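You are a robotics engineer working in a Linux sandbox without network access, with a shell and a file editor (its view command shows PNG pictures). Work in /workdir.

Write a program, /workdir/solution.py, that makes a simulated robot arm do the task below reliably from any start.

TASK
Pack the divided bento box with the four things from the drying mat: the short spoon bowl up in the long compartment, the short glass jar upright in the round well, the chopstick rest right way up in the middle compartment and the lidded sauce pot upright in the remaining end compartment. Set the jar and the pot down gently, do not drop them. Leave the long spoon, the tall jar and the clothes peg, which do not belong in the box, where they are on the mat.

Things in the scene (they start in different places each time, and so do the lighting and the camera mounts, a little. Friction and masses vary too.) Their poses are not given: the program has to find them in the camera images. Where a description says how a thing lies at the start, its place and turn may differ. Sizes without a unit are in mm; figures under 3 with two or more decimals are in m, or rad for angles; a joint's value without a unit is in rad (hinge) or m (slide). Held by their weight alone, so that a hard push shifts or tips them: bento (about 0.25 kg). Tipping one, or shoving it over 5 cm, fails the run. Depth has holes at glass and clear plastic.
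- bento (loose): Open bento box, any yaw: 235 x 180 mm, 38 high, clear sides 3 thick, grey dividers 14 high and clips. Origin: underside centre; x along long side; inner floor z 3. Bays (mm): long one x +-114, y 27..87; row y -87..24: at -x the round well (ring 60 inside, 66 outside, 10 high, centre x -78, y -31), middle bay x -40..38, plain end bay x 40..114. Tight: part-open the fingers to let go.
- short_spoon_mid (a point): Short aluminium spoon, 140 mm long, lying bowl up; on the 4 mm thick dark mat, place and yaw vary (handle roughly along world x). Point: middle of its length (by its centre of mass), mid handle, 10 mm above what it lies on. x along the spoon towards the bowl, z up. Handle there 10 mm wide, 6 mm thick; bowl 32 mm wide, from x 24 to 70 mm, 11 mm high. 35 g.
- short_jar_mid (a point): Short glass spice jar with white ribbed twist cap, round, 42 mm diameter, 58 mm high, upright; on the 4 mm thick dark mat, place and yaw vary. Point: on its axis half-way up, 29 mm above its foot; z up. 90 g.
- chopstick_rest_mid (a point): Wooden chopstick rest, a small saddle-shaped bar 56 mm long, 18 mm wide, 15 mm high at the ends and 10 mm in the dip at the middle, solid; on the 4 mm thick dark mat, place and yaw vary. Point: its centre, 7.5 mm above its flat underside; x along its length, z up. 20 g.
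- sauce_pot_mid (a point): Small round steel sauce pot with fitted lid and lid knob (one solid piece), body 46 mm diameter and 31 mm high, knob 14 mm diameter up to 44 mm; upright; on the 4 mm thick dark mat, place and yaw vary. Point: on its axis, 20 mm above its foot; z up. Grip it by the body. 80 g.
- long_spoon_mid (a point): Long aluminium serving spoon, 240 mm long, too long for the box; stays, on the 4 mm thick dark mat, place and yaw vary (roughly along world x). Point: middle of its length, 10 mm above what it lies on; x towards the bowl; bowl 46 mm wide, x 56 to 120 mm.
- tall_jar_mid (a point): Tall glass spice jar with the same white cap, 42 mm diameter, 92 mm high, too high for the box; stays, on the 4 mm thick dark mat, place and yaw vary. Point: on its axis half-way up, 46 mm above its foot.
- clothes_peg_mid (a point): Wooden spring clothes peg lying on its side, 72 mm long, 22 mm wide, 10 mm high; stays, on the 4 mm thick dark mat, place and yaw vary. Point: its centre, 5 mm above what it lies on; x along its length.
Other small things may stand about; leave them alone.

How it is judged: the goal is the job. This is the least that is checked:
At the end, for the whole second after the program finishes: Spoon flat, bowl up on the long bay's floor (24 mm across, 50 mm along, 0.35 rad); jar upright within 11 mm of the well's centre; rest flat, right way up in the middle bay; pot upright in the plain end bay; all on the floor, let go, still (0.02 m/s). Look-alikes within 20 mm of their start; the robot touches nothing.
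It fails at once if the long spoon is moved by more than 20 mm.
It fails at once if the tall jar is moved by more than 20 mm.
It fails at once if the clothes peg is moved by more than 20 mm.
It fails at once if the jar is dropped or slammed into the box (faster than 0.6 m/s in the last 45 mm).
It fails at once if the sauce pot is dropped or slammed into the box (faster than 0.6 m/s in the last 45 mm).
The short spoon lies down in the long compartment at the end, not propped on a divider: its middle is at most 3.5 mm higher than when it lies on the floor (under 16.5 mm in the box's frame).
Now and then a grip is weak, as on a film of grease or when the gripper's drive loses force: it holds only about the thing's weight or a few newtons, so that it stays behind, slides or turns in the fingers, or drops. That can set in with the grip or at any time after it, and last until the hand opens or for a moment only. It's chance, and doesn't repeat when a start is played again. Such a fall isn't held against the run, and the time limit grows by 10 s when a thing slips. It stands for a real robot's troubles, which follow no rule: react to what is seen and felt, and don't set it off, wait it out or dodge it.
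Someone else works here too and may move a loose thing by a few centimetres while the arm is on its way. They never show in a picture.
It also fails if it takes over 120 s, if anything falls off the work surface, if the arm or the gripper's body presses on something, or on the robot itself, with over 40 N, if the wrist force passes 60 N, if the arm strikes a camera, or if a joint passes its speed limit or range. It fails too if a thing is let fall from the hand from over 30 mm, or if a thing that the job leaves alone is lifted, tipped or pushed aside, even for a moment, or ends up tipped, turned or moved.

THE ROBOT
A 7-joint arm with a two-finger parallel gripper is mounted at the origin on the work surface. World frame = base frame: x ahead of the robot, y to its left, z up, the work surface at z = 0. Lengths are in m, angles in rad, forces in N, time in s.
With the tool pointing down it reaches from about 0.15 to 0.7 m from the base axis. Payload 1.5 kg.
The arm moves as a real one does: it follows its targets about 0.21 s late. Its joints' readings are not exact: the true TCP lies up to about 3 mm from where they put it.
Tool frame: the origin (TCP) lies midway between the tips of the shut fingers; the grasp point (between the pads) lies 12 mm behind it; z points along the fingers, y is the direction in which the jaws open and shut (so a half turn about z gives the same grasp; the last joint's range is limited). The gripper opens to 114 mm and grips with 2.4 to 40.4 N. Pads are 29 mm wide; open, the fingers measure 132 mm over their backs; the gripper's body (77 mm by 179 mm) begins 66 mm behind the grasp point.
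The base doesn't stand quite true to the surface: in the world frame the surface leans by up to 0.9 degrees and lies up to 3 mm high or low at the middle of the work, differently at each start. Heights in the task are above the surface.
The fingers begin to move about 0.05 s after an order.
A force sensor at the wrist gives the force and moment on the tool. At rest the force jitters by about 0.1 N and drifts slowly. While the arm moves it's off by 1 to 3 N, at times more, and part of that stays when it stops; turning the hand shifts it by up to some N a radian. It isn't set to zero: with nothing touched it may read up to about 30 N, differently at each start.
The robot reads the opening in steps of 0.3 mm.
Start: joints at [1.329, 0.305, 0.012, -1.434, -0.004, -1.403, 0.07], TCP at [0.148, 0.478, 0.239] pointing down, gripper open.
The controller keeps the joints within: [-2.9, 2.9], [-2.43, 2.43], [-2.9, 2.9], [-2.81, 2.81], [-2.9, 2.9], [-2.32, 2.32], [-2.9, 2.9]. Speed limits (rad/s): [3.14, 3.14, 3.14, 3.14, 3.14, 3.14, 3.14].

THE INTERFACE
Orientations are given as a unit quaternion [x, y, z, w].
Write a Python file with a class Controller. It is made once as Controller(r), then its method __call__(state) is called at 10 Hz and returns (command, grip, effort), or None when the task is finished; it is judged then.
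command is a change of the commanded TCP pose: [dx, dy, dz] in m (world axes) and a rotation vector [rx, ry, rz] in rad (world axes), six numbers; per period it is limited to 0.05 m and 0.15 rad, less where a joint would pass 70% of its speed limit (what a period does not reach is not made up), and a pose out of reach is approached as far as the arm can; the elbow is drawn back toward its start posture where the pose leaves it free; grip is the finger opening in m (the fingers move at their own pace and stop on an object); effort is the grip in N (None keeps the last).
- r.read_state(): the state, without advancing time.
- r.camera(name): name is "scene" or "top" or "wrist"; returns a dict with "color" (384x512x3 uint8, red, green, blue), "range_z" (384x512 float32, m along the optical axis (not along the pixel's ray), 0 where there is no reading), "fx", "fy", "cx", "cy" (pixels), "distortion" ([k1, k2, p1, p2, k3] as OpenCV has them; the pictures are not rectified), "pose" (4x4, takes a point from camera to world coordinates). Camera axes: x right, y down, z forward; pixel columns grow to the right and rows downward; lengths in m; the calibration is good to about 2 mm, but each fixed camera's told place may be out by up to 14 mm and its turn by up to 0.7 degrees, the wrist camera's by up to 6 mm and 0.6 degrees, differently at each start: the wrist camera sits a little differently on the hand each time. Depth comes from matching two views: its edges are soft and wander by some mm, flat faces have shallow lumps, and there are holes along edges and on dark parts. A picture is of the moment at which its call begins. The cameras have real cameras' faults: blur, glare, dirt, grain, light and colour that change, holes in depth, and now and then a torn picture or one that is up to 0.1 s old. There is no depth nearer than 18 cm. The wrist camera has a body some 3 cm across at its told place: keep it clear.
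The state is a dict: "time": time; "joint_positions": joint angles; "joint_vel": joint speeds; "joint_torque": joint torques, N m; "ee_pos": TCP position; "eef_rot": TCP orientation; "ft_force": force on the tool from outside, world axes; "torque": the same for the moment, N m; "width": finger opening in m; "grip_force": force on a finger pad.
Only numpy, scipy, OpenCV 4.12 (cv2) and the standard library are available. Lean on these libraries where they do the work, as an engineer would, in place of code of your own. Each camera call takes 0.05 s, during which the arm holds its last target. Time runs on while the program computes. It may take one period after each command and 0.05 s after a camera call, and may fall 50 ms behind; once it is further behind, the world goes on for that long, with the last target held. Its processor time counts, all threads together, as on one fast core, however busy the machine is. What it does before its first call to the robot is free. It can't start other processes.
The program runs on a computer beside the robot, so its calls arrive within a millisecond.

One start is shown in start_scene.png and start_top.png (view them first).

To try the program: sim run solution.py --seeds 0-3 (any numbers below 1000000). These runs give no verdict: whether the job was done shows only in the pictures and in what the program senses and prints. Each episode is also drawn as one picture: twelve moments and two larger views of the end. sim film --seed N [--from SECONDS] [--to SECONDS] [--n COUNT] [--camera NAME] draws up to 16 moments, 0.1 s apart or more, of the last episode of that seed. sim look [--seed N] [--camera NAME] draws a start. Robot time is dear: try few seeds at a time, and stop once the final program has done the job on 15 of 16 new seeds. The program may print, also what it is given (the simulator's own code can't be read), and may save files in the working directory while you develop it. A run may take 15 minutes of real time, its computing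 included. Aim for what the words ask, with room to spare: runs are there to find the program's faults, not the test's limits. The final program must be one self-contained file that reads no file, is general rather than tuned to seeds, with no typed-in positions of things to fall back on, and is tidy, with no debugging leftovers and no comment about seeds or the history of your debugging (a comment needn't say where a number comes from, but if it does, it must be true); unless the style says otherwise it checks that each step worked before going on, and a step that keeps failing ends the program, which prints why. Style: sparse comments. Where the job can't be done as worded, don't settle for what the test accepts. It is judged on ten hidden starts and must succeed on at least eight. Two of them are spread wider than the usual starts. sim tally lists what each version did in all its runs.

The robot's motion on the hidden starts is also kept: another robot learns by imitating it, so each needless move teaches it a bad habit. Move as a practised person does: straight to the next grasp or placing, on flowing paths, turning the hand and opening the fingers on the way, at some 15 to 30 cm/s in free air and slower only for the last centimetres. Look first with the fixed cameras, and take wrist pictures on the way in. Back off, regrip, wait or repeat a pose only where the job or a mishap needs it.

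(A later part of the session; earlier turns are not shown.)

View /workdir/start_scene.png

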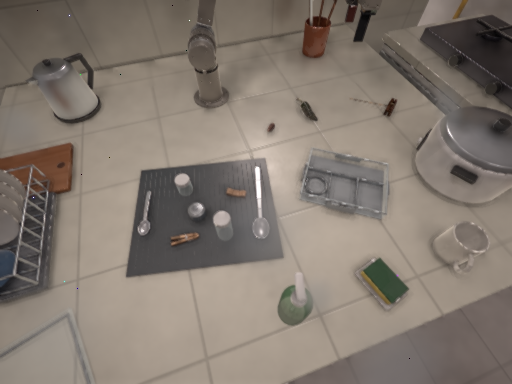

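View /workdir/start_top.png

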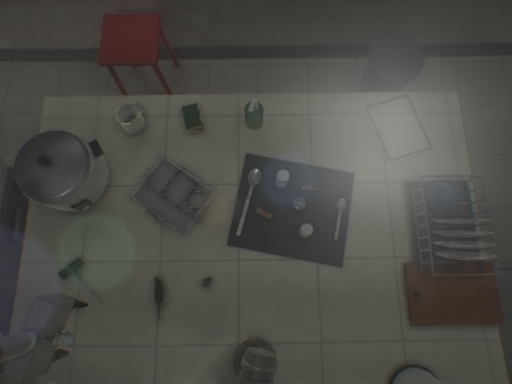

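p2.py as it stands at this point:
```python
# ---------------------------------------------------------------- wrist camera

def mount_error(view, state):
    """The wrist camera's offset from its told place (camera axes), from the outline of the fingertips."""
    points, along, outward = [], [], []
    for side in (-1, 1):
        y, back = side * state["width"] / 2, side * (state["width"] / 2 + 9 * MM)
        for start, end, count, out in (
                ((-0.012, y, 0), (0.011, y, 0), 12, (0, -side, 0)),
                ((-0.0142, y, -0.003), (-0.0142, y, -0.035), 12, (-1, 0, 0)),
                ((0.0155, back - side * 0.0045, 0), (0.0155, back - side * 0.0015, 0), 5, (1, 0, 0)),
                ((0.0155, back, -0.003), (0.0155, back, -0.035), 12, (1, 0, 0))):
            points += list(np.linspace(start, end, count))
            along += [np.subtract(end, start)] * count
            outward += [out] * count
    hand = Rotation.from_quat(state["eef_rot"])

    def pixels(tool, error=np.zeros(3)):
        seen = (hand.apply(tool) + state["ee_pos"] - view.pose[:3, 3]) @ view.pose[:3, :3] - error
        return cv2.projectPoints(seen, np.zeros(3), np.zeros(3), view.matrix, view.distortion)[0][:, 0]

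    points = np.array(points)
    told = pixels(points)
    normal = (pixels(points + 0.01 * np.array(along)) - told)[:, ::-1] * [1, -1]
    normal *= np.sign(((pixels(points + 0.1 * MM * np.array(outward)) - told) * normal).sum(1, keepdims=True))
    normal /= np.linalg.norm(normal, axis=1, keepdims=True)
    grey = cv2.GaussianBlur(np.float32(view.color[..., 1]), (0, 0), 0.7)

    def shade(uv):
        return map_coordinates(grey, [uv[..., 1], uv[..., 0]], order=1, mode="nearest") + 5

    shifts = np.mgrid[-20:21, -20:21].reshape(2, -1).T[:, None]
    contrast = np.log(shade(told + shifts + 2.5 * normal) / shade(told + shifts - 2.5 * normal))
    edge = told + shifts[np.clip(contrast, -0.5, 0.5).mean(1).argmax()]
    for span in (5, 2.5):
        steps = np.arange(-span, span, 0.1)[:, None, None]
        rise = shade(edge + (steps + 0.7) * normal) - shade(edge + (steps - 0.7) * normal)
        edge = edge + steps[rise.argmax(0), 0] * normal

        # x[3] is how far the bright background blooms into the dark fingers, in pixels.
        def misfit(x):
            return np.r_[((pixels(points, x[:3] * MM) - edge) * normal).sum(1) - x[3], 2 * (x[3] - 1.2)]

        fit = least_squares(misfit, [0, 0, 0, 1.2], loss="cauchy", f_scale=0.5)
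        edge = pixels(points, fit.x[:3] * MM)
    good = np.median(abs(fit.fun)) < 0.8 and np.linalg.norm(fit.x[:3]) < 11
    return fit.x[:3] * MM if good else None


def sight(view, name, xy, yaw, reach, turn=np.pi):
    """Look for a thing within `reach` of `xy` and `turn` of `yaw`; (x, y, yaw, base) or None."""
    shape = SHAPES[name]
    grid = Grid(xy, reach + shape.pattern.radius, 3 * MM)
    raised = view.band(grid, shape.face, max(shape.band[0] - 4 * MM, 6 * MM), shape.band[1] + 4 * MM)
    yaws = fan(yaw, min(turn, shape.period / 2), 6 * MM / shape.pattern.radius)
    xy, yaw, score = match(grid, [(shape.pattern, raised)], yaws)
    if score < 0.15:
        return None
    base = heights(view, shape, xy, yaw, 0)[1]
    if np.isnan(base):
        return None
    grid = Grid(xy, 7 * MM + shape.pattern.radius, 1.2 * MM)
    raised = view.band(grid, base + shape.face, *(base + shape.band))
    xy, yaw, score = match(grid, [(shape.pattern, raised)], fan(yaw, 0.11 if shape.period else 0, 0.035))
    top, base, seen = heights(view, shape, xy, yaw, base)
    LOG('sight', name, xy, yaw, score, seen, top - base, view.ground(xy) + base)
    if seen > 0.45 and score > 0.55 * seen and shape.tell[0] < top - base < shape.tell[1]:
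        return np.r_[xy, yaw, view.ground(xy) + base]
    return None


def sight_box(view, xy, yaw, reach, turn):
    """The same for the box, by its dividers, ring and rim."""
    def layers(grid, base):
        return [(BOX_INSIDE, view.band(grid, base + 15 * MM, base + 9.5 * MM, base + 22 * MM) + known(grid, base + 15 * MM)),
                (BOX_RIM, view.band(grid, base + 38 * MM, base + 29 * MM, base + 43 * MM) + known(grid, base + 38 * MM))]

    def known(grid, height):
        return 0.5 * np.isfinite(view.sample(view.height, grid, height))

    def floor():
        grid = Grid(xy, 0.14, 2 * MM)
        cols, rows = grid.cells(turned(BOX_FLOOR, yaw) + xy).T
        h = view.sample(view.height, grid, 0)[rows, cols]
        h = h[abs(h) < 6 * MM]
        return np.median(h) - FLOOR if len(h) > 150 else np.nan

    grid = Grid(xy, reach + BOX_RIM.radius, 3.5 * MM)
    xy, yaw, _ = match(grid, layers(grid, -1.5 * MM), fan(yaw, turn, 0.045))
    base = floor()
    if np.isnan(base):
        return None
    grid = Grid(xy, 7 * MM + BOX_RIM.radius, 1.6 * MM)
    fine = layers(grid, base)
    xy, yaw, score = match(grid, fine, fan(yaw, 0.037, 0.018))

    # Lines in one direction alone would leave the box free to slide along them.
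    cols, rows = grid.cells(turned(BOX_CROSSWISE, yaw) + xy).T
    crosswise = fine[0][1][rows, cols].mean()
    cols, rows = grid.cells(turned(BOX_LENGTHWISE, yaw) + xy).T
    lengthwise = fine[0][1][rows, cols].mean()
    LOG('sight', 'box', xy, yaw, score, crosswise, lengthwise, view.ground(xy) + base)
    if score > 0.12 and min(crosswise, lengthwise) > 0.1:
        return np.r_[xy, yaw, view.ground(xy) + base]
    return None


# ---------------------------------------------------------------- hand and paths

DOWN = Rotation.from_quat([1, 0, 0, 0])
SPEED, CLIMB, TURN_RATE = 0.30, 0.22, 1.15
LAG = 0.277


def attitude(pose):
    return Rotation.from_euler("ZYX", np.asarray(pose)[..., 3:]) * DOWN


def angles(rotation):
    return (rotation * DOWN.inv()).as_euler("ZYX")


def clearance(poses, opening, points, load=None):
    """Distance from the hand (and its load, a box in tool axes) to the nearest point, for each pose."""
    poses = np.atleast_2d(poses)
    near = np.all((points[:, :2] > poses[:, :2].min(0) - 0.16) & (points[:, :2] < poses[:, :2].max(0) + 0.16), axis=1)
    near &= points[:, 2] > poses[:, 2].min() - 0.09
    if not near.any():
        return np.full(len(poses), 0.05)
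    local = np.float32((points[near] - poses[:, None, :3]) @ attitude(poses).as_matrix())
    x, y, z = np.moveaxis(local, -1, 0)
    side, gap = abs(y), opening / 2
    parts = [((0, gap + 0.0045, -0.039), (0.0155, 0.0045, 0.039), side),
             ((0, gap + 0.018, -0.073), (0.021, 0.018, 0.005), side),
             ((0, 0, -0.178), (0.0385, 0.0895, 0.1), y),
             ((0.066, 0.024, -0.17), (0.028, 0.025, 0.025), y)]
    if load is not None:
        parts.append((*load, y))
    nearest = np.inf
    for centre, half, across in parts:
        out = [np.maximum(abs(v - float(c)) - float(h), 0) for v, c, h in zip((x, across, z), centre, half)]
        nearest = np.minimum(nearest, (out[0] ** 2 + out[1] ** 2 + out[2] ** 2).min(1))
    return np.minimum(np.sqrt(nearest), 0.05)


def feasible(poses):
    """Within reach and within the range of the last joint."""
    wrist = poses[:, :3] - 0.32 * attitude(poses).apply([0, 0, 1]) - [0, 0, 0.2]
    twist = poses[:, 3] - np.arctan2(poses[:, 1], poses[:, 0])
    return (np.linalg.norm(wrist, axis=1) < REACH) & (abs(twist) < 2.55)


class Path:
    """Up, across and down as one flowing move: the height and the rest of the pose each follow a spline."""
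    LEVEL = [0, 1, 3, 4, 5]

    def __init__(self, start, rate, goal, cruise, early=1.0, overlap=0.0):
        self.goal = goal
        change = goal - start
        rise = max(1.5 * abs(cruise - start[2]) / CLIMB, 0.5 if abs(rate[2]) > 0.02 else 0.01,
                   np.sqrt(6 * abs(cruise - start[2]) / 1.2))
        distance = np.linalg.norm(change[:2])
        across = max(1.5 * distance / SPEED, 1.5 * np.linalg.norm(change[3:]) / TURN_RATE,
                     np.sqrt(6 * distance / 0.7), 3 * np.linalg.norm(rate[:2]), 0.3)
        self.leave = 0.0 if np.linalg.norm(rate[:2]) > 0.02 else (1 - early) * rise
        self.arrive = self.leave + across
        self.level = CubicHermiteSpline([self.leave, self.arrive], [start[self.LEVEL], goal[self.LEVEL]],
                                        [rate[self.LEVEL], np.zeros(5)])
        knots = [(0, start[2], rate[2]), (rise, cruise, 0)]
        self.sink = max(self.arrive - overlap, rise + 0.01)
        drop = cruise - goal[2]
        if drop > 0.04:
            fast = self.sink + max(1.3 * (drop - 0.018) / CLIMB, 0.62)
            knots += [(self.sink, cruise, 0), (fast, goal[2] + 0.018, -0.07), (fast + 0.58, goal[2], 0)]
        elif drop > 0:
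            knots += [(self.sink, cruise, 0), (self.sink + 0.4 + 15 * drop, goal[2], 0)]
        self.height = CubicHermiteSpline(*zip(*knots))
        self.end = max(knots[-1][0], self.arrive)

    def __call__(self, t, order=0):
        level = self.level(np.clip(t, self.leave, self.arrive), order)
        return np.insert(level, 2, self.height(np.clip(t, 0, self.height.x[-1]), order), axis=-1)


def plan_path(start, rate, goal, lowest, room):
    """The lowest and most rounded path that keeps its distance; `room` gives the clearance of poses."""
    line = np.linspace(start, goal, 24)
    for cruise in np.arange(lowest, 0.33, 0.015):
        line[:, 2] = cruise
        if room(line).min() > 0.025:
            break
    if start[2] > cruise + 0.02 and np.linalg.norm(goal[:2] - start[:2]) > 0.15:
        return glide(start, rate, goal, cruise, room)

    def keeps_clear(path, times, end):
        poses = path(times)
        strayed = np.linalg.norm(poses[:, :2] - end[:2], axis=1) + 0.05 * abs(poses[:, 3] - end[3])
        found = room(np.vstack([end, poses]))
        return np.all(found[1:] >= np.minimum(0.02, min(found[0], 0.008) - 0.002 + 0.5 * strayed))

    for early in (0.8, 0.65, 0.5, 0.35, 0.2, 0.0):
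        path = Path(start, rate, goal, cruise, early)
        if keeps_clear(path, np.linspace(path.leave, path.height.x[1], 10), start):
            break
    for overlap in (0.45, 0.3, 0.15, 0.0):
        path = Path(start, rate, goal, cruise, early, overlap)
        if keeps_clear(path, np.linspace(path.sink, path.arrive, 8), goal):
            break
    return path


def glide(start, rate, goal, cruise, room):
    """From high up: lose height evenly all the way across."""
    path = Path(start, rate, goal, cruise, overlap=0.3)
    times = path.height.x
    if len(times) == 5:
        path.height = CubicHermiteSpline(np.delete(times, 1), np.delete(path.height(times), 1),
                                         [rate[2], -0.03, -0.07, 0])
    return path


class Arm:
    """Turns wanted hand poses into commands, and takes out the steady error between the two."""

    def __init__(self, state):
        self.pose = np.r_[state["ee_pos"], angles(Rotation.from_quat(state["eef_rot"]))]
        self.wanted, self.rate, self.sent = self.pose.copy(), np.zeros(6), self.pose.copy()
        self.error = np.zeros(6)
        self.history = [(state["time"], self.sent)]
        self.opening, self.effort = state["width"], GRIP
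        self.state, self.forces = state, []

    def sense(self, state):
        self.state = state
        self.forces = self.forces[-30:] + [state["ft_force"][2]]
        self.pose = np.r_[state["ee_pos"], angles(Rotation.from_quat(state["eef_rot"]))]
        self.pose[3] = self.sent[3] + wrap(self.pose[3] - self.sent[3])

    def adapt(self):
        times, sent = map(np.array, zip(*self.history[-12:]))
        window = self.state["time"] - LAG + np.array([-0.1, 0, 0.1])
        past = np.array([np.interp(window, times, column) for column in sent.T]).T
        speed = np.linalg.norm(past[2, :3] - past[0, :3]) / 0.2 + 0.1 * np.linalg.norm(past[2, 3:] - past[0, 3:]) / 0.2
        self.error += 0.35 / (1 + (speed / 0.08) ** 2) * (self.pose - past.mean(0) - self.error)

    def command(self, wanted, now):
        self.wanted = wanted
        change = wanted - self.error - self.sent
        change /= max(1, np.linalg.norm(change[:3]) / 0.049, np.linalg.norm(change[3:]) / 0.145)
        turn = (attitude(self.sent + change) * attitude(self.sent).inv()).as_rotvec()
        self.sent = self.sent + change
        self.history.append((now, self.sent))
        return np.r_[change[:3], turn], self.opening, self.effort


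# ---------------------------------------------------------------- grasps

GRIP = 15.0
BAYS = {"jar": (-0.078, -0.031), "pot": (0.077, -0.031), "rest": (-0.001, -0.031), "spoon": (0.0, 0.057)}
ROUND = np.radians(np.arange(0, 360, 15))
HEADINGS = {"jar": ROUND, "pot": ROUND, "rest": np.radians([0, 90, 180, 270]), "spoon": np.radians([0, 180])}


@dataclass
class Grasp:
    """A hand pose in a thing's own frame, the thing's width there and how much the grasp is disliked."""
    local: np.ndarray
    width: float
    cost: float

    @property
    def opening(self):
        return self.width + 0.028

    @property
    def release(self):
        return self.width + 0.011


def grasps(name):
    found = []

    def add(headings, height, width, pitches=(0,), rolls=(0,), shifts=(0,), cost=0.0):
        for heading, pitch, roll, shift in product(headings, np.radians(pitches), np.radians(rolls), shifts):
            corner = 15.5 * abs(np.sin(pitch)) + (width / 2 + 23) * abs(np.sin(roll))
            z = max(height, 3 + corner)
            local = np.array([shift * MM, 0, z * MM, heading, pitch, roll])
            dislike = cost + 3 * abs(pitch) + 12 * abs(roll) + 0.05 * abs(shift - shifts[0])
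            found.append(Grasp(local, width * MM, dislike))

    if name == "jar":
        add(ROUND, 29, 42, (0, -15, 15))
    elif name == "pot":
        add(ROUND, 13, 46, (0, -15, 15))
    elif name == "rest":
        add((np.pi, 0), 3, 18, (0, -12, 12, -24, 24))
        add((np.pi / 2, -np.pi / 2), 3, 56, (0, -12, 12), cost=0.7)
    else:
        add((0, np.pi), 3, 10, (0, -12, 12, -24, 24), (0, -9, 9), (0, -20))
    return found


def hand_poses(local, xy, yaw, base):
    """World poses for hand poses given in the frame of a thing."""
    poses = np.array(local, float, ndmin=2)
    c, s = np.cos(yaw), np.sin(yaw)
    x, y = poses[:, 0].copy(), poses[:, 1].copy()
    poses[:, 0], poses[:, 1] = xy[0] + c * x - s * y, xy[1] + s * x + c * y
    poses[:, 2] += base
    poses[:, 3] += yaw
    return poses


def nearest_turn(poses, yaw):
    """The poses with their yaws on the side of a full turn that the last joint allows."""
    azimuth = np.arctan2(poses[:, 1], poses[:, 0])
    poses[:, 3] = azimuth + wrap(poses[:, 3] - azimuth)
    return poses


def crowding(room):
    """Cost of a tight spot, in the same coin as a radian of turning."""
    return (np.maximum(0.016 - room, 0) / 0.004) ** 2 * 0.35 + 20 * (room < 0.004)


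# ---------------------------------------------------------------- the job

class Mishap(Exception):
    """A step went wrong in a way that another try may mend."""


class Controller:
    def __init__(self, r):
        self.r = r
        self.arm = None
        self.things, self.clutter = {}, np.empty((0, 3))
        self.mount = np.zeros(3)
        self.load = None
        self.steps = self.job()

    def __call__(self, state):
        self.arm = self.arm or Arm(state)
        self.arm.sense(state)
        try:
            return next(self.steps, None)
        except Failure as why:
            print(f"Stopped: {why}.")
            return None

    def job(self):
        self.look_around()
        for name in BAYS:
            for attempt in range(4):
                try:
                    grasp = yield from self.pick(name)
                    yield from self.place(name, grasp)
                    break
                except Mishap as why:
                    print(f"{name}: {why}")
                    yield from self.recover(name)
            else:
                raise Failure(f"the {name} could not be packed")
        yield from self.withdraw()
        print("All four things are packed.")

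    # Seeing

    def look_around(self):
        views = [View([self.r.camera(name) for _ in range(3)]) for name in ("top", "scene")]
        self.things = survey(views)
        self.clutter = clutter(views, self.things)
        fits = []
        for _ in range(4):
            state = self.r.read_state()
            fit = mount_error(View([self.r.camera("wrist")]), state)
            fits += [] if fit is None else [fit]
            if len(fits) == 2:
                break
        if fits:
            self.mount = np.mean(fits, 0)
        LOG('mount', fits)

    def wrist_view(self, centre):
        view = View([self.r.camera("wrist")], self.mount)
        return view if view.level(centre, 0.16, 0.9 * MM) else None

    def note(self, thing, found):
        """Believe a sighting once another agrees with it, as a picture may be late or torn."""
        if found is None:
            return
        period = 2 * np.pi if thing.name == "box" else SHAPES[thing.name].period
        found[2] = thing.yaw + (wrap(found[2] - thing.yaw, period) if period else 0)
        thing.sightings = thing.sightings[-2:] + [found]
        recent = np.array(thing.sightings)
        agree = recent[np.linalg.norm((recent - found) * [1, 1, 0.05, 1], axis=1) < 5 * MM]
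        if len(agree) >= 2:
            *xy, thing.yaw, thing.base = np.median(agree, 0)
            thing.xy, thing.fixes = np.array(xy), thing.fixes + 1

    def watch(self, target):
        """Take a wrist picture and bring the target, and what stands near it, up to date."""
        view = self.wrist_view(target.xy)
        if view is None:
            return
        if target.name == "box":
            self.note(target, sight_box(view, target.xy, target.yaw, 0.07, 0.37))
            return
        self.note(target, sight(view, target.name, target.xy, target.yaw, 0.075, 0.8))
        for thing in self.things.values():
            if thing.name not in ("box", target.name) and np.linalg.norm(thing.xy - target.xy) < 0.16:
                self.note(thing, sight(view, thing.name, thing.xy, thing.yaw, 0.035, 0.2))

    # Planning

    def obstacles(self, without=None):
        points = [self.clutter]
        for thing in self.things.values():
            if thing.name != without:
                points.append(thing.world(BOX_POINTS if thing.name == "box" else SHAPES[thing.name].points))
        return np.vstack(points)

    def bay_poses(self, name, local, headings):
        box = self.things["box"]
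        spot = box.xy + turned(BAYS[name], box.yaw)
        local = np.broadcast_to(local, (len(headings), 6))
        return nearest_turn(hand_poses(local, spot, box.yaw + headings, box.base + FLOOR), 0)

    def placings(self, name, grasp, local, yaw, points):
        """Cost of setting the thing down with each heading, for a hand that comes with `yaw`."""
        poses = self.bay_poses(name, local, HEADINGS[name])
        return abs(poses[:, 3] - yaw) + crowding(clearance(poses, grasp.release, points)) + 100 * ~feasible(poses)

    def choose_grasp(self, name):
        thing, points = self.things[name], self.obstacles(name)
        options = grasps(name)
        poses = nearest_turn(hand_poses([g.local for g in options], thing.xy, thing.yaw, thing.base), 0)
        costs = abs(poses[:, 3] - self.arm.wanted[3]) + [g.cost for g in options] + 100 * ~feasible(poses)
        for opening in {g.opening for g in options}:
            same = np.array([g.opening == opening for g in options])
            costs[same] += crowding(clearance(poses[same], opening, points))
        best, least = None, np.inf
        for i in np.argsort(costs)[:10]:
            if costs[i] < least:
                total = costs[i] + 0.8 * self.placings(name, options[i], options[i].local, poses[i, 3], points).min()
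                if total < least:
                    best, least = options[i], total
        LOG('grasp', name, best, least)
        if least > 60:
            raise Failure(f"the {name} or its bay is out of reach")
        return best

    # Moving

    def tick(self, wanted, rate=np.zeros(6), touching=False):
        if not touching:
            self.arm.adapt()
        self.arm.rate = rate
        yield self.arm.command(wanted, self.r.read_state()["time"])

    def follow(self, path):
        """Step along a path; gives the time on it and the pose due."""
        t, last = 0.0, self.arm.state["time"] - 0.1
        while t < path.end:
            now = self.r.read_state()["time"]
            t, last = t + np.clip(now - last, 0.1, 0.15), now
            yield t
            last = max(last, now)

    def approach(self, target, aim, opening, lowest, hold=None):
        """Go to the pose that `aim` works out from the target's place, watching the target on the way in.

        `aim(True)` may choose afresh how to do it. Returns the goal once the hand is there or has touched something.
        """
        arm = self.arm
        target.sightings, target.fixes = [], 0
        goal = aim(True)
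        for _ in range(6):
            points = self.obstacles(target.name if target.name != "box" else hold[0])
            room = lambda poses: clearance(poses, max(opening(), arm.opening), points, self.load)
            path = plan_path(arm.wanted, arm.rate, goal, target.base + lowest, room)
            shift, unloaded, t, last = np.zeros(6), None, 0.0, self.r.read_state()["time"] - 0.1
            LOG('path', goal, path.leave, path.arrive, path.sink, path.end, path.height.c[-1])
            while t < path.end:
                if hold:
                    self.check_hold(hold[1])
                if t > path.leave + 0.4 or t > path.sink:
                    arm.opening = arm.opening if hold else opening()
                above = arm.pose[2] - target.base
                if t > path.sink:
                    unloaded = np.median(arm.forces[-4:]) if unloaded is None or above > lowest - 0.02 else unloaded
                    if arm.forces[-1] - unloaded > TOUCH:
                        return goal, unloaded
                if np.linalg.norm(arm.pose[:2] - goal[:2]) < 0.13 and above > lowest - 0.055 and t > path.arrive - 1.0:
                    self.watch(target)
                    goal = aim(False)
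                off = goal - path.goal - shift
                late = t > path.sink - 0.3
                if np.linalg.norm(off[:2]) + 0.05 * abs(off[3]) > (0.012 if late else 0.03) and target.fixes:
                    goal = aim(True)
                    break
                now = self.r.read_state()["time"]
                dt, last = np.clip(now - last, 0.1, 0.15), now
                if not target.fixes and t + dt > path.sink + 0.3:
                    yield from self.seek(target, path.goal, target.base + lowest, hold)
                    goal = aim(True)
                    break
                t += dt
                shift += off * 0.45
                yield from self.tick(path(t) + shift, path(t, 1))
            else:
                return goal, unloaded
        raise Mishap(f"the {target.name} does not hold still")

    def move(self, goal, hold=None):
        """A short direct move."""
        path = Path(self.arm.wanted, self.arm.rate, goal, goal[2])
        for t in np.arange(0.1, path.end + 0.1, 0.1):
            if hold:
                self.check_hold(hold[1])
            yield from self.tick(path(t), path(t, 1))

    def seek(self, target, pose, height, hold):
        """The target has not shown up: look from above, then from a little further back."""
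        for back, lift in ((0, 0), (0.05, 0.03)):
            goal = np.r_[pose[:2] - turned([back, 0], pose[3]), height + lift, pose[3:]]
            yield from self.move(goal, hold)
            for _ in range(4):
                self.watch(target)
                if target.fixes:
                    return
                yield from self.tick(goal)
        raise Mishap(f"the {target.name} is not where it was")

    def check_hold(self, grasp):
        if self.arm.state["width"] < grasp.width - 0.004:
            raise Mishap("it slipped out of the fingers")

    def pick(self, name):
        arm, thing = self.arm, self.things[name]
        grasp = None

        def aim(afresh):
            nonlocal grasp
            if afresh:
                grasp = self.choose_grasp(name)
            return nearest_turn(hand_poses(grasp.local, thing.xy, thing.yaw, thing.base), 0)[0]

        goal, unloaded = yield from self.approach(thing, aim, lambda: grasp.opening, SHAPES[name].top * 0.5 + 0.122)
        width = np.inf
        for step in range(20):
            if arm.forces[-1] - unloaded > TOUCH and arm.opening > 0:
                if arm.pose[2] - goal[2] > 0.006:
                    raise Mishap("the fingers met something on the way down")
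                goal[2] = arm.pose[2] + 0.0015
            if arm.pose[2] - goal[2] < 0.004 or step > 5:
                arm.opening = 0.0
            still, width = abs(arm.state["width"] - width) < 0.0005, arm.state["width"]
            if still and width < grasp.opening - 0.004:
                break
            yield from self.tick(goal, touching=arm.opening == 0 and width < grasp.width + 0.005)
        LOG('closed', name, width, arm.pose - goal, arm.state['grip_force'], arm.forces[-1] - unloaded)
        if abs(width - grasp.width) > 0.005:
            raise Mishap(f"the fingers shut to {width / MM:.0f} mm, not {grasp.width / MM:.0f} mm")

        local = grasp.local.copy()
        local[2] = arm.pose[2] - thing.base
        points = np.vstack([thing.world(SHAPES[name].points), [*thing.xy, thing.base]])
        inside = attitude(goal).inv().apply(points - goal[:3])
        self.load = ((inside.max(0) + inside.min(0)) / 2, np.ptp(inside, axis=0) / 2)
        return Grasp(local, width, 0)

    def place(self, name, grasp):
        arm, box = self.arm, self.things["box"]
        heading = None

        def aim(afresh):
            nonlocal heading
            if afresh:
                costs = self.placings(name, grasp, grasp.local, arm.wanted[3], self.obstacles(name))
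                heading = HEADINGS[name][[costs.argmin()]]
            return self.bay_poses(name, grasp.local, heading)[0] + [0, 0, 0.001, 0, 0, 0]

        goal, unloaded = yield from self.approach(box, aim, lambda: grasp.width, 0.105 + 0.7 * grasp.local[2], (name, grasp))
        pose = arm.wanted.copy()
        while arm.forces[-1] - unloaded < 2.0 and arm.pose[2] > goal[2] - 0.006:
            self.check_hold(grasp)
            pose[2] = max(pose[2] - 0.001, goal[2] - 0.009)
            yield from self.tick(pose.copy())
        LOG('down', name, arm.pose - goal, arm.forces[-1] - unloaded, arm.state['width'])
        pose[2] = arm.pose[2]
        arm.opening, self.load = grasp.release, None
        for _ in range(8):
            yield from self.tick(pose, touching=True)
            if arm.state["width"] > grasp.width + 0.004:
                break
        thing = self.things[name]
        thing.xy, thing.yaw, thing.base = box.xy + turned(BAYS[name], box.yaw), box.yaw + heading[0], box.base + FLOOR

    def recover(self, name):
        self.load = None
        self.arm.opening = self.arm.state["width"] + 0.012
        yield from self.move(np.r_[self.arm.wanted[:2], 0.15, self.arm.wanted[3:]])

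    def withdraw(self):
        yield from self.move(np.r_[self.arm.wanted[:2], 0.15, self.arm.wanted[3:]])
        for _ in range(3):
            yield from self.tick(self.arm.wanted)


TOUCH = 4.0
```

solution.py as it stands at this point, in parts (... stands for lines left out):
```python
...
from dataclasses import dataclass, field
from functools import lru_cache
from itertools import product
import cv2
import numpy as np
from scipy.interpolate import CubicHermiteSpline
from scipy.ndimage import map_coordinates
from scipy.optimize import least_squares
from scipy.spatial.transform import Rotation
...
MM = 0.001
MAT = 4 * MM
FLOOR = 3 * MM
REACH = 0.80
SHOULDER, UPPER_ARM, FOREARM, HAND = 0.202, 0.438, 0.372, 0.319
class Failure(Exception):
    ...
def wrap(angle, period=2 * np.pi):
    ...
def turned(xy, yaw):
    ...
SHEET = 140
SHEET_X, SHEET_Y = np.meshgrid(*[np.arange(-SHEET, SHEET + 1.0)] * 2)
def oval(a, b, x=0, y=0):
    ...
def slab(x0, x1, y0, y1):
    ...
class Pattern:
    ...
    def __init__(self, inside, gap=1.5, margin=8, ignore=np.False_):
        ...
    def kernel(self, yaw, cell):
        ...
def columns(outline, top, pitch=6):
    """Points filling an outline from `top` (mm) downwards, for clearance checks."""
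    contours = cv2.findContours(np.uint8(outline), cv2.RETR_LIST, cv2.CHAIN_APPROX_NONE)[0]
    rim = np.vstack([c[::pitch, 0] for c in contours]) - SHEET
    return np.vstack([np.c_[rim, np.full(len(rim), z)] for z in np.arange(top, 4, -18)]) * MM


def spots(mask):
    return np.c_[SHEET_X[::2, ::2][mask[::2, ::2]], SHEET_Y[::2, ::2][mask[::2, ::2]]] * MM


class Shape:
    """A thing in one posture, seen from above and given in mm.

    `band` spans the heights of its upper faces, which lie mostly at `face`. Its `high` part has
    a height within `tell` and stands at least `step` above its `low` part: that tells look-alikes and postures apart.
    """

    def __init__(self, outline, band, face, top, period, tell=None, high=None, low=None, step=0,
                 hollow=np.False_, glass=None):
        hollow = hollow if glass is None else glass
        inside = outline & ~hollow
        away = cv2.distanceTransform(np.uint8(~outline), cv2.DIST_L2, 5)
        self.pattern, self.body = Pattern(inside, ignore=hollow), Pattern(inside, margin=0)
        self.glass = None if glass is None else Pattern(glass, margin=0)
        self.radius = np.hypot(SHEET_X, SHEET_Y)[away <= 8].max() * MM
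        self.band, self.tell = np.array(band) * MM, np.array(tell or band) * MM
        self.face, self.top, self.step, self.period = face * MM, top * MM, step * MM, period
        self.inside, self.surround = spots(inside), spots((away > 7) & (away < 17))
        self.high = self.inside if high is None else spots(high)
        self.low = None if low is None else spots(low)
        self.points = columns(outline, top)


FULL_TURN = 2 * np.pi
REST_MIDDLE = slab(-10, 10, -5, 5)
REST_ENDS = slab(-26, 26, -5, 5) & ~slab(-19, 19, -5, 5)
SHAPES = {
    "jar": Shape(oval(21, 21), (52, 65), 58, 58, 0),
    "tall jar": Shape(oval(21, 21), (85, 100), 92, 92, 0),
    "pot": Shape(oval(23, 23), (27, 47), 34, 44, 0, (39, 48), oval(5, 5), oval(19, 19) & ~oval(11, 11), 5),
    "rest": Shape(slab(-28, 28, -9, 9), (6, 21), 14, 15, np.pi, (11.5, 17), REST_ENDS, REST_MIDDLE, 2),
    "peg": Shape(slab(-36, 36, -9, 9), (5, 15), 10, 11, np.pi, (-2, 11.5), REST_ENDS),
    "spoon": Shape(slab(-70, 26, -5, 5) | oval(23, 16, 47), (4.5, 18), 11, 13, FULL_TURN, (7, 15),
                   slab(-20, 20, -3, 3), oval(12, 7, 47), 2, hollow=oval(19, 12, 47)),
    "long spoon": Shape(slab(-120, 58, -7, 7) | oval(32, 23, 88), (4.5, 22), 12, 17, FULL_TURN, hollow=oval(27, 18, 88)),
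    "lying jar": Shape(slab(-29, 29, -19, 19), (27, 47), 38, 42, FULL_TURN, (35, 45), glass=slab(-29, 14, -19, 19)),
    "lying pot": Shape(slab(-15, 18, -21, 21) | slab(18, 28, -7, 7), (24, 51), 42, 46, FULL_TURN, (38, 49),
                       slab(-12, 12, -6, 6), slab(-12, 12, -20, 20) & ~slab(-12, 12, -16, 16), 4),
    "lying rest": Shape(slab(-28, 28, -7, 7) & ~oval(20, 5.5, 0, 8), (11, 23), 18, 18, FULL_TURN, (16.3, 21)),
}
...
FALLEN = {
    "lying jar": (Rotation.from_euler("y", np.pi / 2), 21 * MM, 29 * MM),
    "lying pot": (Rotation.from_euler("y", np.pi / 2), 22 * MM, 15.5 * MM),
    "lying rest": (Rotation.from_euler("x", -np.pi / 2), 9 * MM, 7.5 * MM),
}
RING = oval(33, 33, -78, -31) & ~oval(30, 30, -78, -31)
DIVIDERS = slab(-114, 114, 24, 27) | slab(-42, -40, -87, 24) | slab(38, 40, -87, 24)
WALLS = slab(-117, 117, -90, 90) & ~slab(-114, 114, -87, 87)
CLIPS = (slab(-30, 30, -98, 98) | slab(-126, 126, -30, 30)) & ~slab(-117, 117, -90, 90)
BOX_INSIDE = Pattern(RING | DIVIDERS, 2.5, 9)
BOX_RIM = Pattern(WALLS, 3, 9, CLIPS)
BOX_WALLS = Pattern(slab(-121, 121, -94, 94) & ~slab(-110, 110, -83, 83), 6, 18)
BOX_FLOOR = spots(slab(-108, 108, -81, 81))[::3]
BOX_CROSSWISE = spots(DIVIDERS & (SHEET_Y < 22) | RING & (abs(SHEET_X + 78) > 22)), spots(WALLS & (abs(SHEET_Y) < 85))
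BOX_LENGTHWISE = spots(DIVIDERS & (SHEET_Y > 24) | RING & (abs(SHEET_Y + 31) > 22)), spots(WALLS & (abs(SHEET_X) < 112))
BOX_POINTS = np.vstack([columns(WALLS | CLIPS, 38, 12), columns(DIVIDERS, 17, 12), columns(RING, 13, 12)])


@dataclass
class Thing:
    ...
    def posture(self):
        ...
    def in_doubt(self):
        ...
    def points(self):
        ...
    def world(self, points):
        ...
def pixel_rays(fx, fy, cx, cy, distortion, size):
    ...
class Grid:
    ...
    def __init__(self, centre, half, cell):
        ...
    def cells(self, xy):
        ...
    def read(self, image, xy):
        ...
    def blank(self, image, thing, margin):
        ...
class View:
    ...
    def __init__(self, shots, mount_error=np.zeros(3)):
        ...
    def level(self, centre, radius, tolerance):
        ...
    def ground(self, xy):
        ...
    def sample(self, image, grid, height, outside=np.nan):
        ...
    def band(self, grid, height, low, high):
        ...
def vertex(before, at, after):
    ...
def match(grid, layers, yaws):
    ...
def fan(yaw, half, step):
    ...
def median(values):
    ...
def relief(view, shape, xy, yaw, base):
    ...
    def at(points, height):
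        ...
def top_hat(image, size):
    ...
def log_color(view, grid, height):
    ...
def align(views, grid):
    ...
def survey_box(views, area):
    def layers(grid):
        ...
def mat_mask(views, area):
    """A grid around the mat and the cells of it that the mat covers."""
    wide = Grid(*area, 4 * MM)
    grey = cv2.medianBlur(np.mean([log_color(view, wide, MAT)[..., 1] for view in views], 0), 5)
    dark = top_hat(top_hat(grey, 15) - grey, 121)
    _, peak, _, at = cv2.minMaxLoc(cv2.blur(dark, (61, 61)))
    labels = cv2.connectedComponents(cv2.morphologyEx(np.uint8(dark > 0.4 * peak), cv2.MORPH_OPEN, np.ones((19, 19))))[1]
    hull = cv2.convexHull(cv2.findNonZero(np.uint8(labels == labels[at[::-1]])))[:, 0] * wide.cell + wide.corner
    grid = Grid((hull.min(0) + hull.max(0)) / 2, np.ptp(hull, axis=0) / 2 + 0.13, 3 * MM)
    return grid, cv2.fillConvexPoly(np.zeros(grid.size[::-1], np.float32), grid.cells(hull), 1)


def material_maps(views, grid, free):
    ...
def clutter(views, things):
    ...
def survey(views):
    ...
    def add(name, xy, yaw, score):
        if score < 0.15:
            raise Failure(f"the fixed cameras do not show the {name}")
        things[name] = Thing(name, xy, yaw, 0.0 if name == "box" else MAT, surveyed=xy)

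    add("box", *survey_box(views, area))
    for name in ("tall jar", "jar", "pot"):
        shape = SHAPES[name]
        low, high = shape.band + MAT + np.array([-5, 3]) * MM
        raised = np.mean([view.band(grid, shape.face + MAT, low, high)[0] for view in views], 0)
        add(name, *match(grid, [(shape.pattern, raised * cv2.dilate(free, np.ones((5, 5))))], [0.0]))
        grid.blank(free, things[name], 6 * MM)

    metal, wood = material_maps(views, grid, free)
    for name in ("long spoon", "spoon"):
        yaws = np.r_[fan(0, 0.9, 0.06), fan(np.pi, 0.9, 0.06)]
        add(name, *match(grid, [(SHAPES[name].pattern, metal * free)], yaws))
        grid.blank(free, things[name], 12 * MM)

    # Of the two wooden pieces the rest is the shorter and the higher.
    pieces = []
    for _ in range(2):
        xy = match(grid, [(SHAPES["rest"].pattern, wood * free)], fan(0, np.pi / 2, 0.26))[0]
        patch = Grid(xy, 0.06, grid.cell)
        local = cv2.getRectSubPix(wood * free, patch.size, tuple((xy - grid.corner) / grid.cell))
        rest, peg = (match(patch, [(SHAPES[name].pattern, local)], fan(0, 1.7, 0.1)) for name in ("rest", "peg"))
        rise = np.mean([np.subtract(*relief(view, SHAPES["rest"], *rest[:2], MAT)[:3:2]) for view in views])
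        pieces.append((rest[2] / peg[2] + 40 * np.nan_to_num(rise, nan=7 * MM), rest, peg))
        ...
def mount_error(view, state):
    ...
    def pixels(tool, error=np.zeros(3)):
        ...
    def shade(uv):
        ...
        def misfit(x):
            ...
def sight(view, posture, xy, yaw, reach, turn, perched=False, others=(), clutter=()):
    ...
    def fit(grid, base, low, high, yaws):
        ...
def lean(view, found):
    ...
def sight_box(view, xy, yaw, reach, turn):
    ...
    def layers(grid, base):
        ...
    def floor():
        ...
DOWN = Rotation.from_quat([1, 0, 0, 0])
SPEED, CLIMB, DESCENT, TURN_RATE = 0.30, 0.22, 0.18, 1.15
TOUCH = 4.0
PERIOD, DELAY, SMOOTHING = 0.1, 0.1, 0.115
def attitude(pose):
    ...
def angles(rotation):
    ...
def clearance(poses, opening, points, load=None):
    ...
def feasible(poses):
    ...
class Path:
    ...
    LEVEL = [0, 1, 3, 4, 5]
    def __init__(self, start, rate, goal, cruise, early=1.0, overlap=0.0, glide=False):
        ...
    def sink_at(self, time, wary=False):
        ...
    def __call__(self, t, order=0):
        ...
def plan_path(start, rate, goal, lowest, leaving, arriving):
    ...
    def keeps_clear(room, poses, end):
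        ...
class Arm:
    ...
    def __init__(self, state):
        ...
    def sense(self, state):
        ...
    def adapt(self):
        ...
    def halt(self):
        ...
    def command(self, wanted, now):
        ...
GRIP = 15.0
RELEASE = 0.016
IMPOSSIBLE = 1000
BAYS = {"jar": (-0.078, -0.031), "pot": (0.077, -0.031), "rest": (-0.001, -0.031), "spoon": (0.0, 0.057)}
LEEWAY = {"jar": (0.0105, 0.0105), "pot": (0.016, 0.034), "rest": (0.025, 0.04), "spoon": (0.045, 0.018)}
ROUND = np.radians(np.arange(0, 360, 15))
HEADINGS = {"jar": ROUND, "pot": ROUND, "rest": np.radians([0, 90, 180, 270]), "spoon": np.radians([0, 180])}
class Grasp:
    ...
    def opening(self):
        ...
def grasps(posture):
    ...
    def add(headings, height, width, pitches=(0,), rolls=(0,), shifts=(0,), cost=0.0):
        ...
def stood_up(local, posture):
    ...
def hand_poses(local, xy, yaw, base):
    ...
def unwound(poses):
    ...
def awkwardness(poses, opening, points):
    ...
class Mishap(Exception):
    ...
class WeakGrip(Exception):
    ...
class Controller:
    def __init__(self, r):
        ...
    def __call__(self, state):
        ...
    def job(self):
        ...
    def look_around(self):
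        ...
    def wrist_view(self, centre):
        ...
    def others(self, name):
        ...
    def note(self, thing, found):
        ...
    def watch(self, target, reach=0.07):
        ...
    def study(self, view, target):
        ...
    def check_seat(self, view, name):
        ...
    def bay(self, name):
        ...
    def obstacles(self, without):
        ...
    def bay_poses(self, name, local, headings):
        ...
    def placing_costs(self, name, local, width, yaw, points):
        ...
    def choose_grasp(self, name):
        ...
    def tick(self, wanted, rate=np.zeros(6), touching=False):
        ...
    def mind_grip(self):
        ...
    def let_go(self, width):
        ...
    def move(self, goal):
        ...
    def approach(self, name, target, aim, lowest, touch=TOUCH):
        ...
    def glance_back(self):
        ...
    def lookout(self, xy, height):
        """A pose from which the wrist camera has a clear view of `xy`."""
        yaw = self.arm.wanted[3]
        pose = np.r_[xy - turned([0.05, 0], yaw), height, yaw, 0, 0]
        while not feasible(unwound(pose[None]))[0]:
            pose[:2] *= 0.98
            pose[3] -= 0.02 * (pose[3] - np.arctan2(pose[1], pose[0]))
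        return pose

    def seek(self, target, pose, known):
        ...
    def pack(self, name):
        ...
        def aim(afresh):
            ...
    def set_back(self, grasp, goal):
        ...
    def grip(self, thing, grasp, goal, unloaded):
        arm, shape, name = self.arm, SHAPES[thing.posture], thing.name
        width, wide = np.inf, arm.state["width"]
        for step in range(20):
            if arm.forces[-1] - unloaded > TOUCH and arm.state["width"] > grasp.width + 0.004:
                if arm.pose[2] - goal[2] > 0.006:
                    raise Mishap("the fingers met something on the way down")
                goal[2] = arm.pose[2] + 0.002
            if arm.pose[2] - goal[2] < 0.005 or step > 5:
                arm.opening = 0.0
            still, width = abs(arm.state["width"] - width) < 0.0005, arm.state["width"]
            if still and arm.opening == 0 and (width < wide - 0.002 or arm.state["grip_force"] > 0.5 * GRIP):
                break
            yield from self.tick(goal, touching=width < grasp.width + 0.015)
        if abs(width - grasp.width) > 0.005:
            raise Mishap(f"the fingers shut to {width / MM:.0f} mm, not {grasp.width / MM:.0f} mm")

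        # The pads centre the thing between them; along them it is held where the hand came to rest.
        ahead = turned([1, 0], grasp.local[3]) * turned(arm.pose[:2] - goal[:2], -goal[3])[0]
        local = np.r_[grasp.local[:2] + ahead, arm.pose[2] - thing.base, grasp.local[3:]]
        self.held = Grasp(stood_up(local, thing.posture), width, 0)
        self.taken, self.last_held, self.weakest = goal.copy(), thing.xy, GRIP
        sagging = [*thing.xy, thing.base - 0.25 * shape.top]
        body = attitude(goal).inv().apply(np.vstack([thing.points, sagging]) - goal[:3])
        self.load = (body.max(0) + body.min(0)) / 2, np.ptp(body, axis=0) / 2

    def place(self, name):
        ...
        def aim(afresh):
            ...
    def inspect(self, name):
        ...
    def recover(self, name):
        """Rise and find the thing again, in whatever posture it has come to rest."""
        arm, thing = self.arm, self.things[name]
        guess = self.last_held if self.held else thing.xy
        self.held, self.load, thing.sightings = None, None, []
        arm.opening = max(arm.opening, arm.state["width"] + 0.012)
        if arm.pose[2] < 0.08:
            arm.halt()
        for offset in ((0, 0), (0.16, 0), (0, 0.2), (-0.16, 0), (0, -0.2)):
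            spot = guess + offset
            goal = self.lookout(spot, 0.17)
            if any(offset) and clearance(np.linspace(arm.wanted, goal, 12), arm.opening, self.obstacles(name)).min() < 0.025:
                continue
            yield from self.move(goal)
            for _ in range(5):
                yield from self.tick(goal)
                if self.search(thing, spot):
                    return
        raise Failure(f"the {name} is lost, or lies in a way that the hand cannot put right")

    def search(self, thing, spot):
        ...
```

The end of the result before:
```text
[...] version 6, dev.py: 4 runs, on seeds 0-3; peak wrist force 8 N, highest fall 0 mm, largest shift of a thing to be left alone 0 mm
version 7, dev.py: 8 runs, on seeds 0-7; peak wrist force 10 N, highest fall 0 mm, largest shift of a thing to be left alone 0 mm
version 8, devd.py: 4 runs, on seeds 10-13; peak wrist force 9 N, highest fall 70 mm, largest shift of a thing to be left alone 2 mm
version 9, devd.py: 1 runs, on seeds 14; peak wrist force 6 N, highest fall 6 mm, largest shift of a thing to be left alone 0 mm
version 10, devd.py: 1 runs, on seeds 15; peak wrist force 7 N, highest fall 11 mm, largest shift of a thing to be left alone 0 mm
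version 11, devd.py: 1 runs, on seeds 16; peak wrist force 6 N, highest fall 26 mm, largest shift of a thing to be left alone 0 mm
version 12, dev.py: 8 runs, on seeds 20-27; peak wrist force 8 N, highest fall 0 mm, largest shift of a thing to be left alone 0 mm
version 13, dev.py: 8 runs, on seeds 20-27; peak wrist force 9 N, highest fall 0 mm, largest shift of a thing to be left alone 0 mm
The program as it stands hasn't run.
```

```bash
cd /workdir && python3 - <<'E'
s=open('src.py').read()
def rep(a,b):
    global s
    assert s.count(a)==1,(s.count(a),a)
    s=s.replace(a,b)
rep('''"""Points filling an outline from `top` (mm) downwards, for clearance checks."""''','''"""Points on the wall of an outline from `top` (mm) downwards, for clearance checks."""''')
rep('''    `band` spans the heights of its upper faces, which lie mostly at `face`. Its `high` part has
    a height within `tell` and stands at least `step` above its `low` part: that tells look-alikes and postures apart.
''','''    `band` spans the heights of its upper faces, which lie mostly at `face`. Its `high` part has
    a height within `tell` and stands at least `step` above its `low` part: that tells look-alikes
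    and postures apart.
''')
rep('''    "long spoon": Shape(slab(-120, 58, -7, 7) | oval(32, 23, 88), (4.5, 22), 12, 17, FULL_TURN, hollow=oval(27, 18, 88)),''',
'''    "long spoon": Shape(slab(-120, 58, -7, 7) | oval(32, 23, 88), (4.5, 22), 12, 17, FULL_TURN,
                        hollow=oval(27, 18, 88)),''')
rep('''BOX_CROSSWISE = spots(''','''# The low and the high lines of the box that run across it, and those that run along it.
BOX_CROSSWISE = spots(''')
rep('''    labels = cv2.connectedComponents(cv2.morphologyEx(np.uint8(dark > 0.4 * peak), cv2.MORPH_OPEN, np.ones((19, 19))))[1]
''','''    patches = cv2.morphologyEx(np.uint8(dark > 0.4 * peak), cv2.MORPH_OPEN, np.ones((19, 19)))
    labels = cv2.connectedComponents(patches)[1]
''')
rep('''        rise = np.mean([np.subtract(*relief(view, SHAPES["rest"], *rest[:2], MAT)[:3:2]) for view in views])
''','''        heights = [relief(view, SHAPES["rest"], *rest[:2], MAT) for view in views]
        rise = np.mean([high - around for high, _, around, _ in heights])
''')
rep('''            if any(offset) and clearance(np.linspace(arm.wanted, goal, 12), arm.opening, self.obstacles(name)).min() < 0.025:
''','''            room = clearance(np.linspace(arm.wanted, goal, 12), arm.opening, self.obstacles(name)).min()
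            if any(offset) and room < 0.025:
''')
rep('''        arm, shape, name = self.arm, SHAPES[thing.posture], thing.name
''','''        arm, shape = self.arm, SHAPES[thing.posture]
''')
rep("LOG('closed', name,","LOG('closed', thing.name,")
rep('''        while not feasible(unwound(pose[None]))[0]:
            pose[:2] *= 0.98
            pose[3] -= 0.02 * (pose[3] - np.arctan2(pose[1], pose[0]))
        return pose
''','''        for _ in range(40):
            pose = unwound(pose[None])[0]
            if feasible(pose[None])[0]:
                return pose
            pose[:2] *= 0.98
            pose[3] -= 0.02 * (pose[3] - np.arctan2(pose[1], pose[0]))
        raise Failure("the place to be looked at is out of reach")
''')
rep('''        self.held, self.load, thing.sightings = None, None, []
''','''        self.held = self.load = self.backlog = None
        thing.sightings = []
''')
open('src.py','w').write(s)
E
grep -v "^ *LOG(" src.py > solution.py; awk 'length>120{print FILENAME": "FNR}' solution.py; python3 -m pyflakes solution.py 2>&1 | head; python3 -c "import solution"; sim run solution.py --seeds 100
```

```text
seed 100: ran (31.35 s, 0.35 s of it while the program computed)
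  peaks (forces smoothed over 0.04 s; joint_speed as a share of its limit): {'wrist_N': 4.69, 'joint_speed': 0.31}
  printed:
    All four things are packed.
seed 100 drawn, picture: /workdir/pics/film_72_100.png
1 run
```

View /workdir/pics/film_72_100.png

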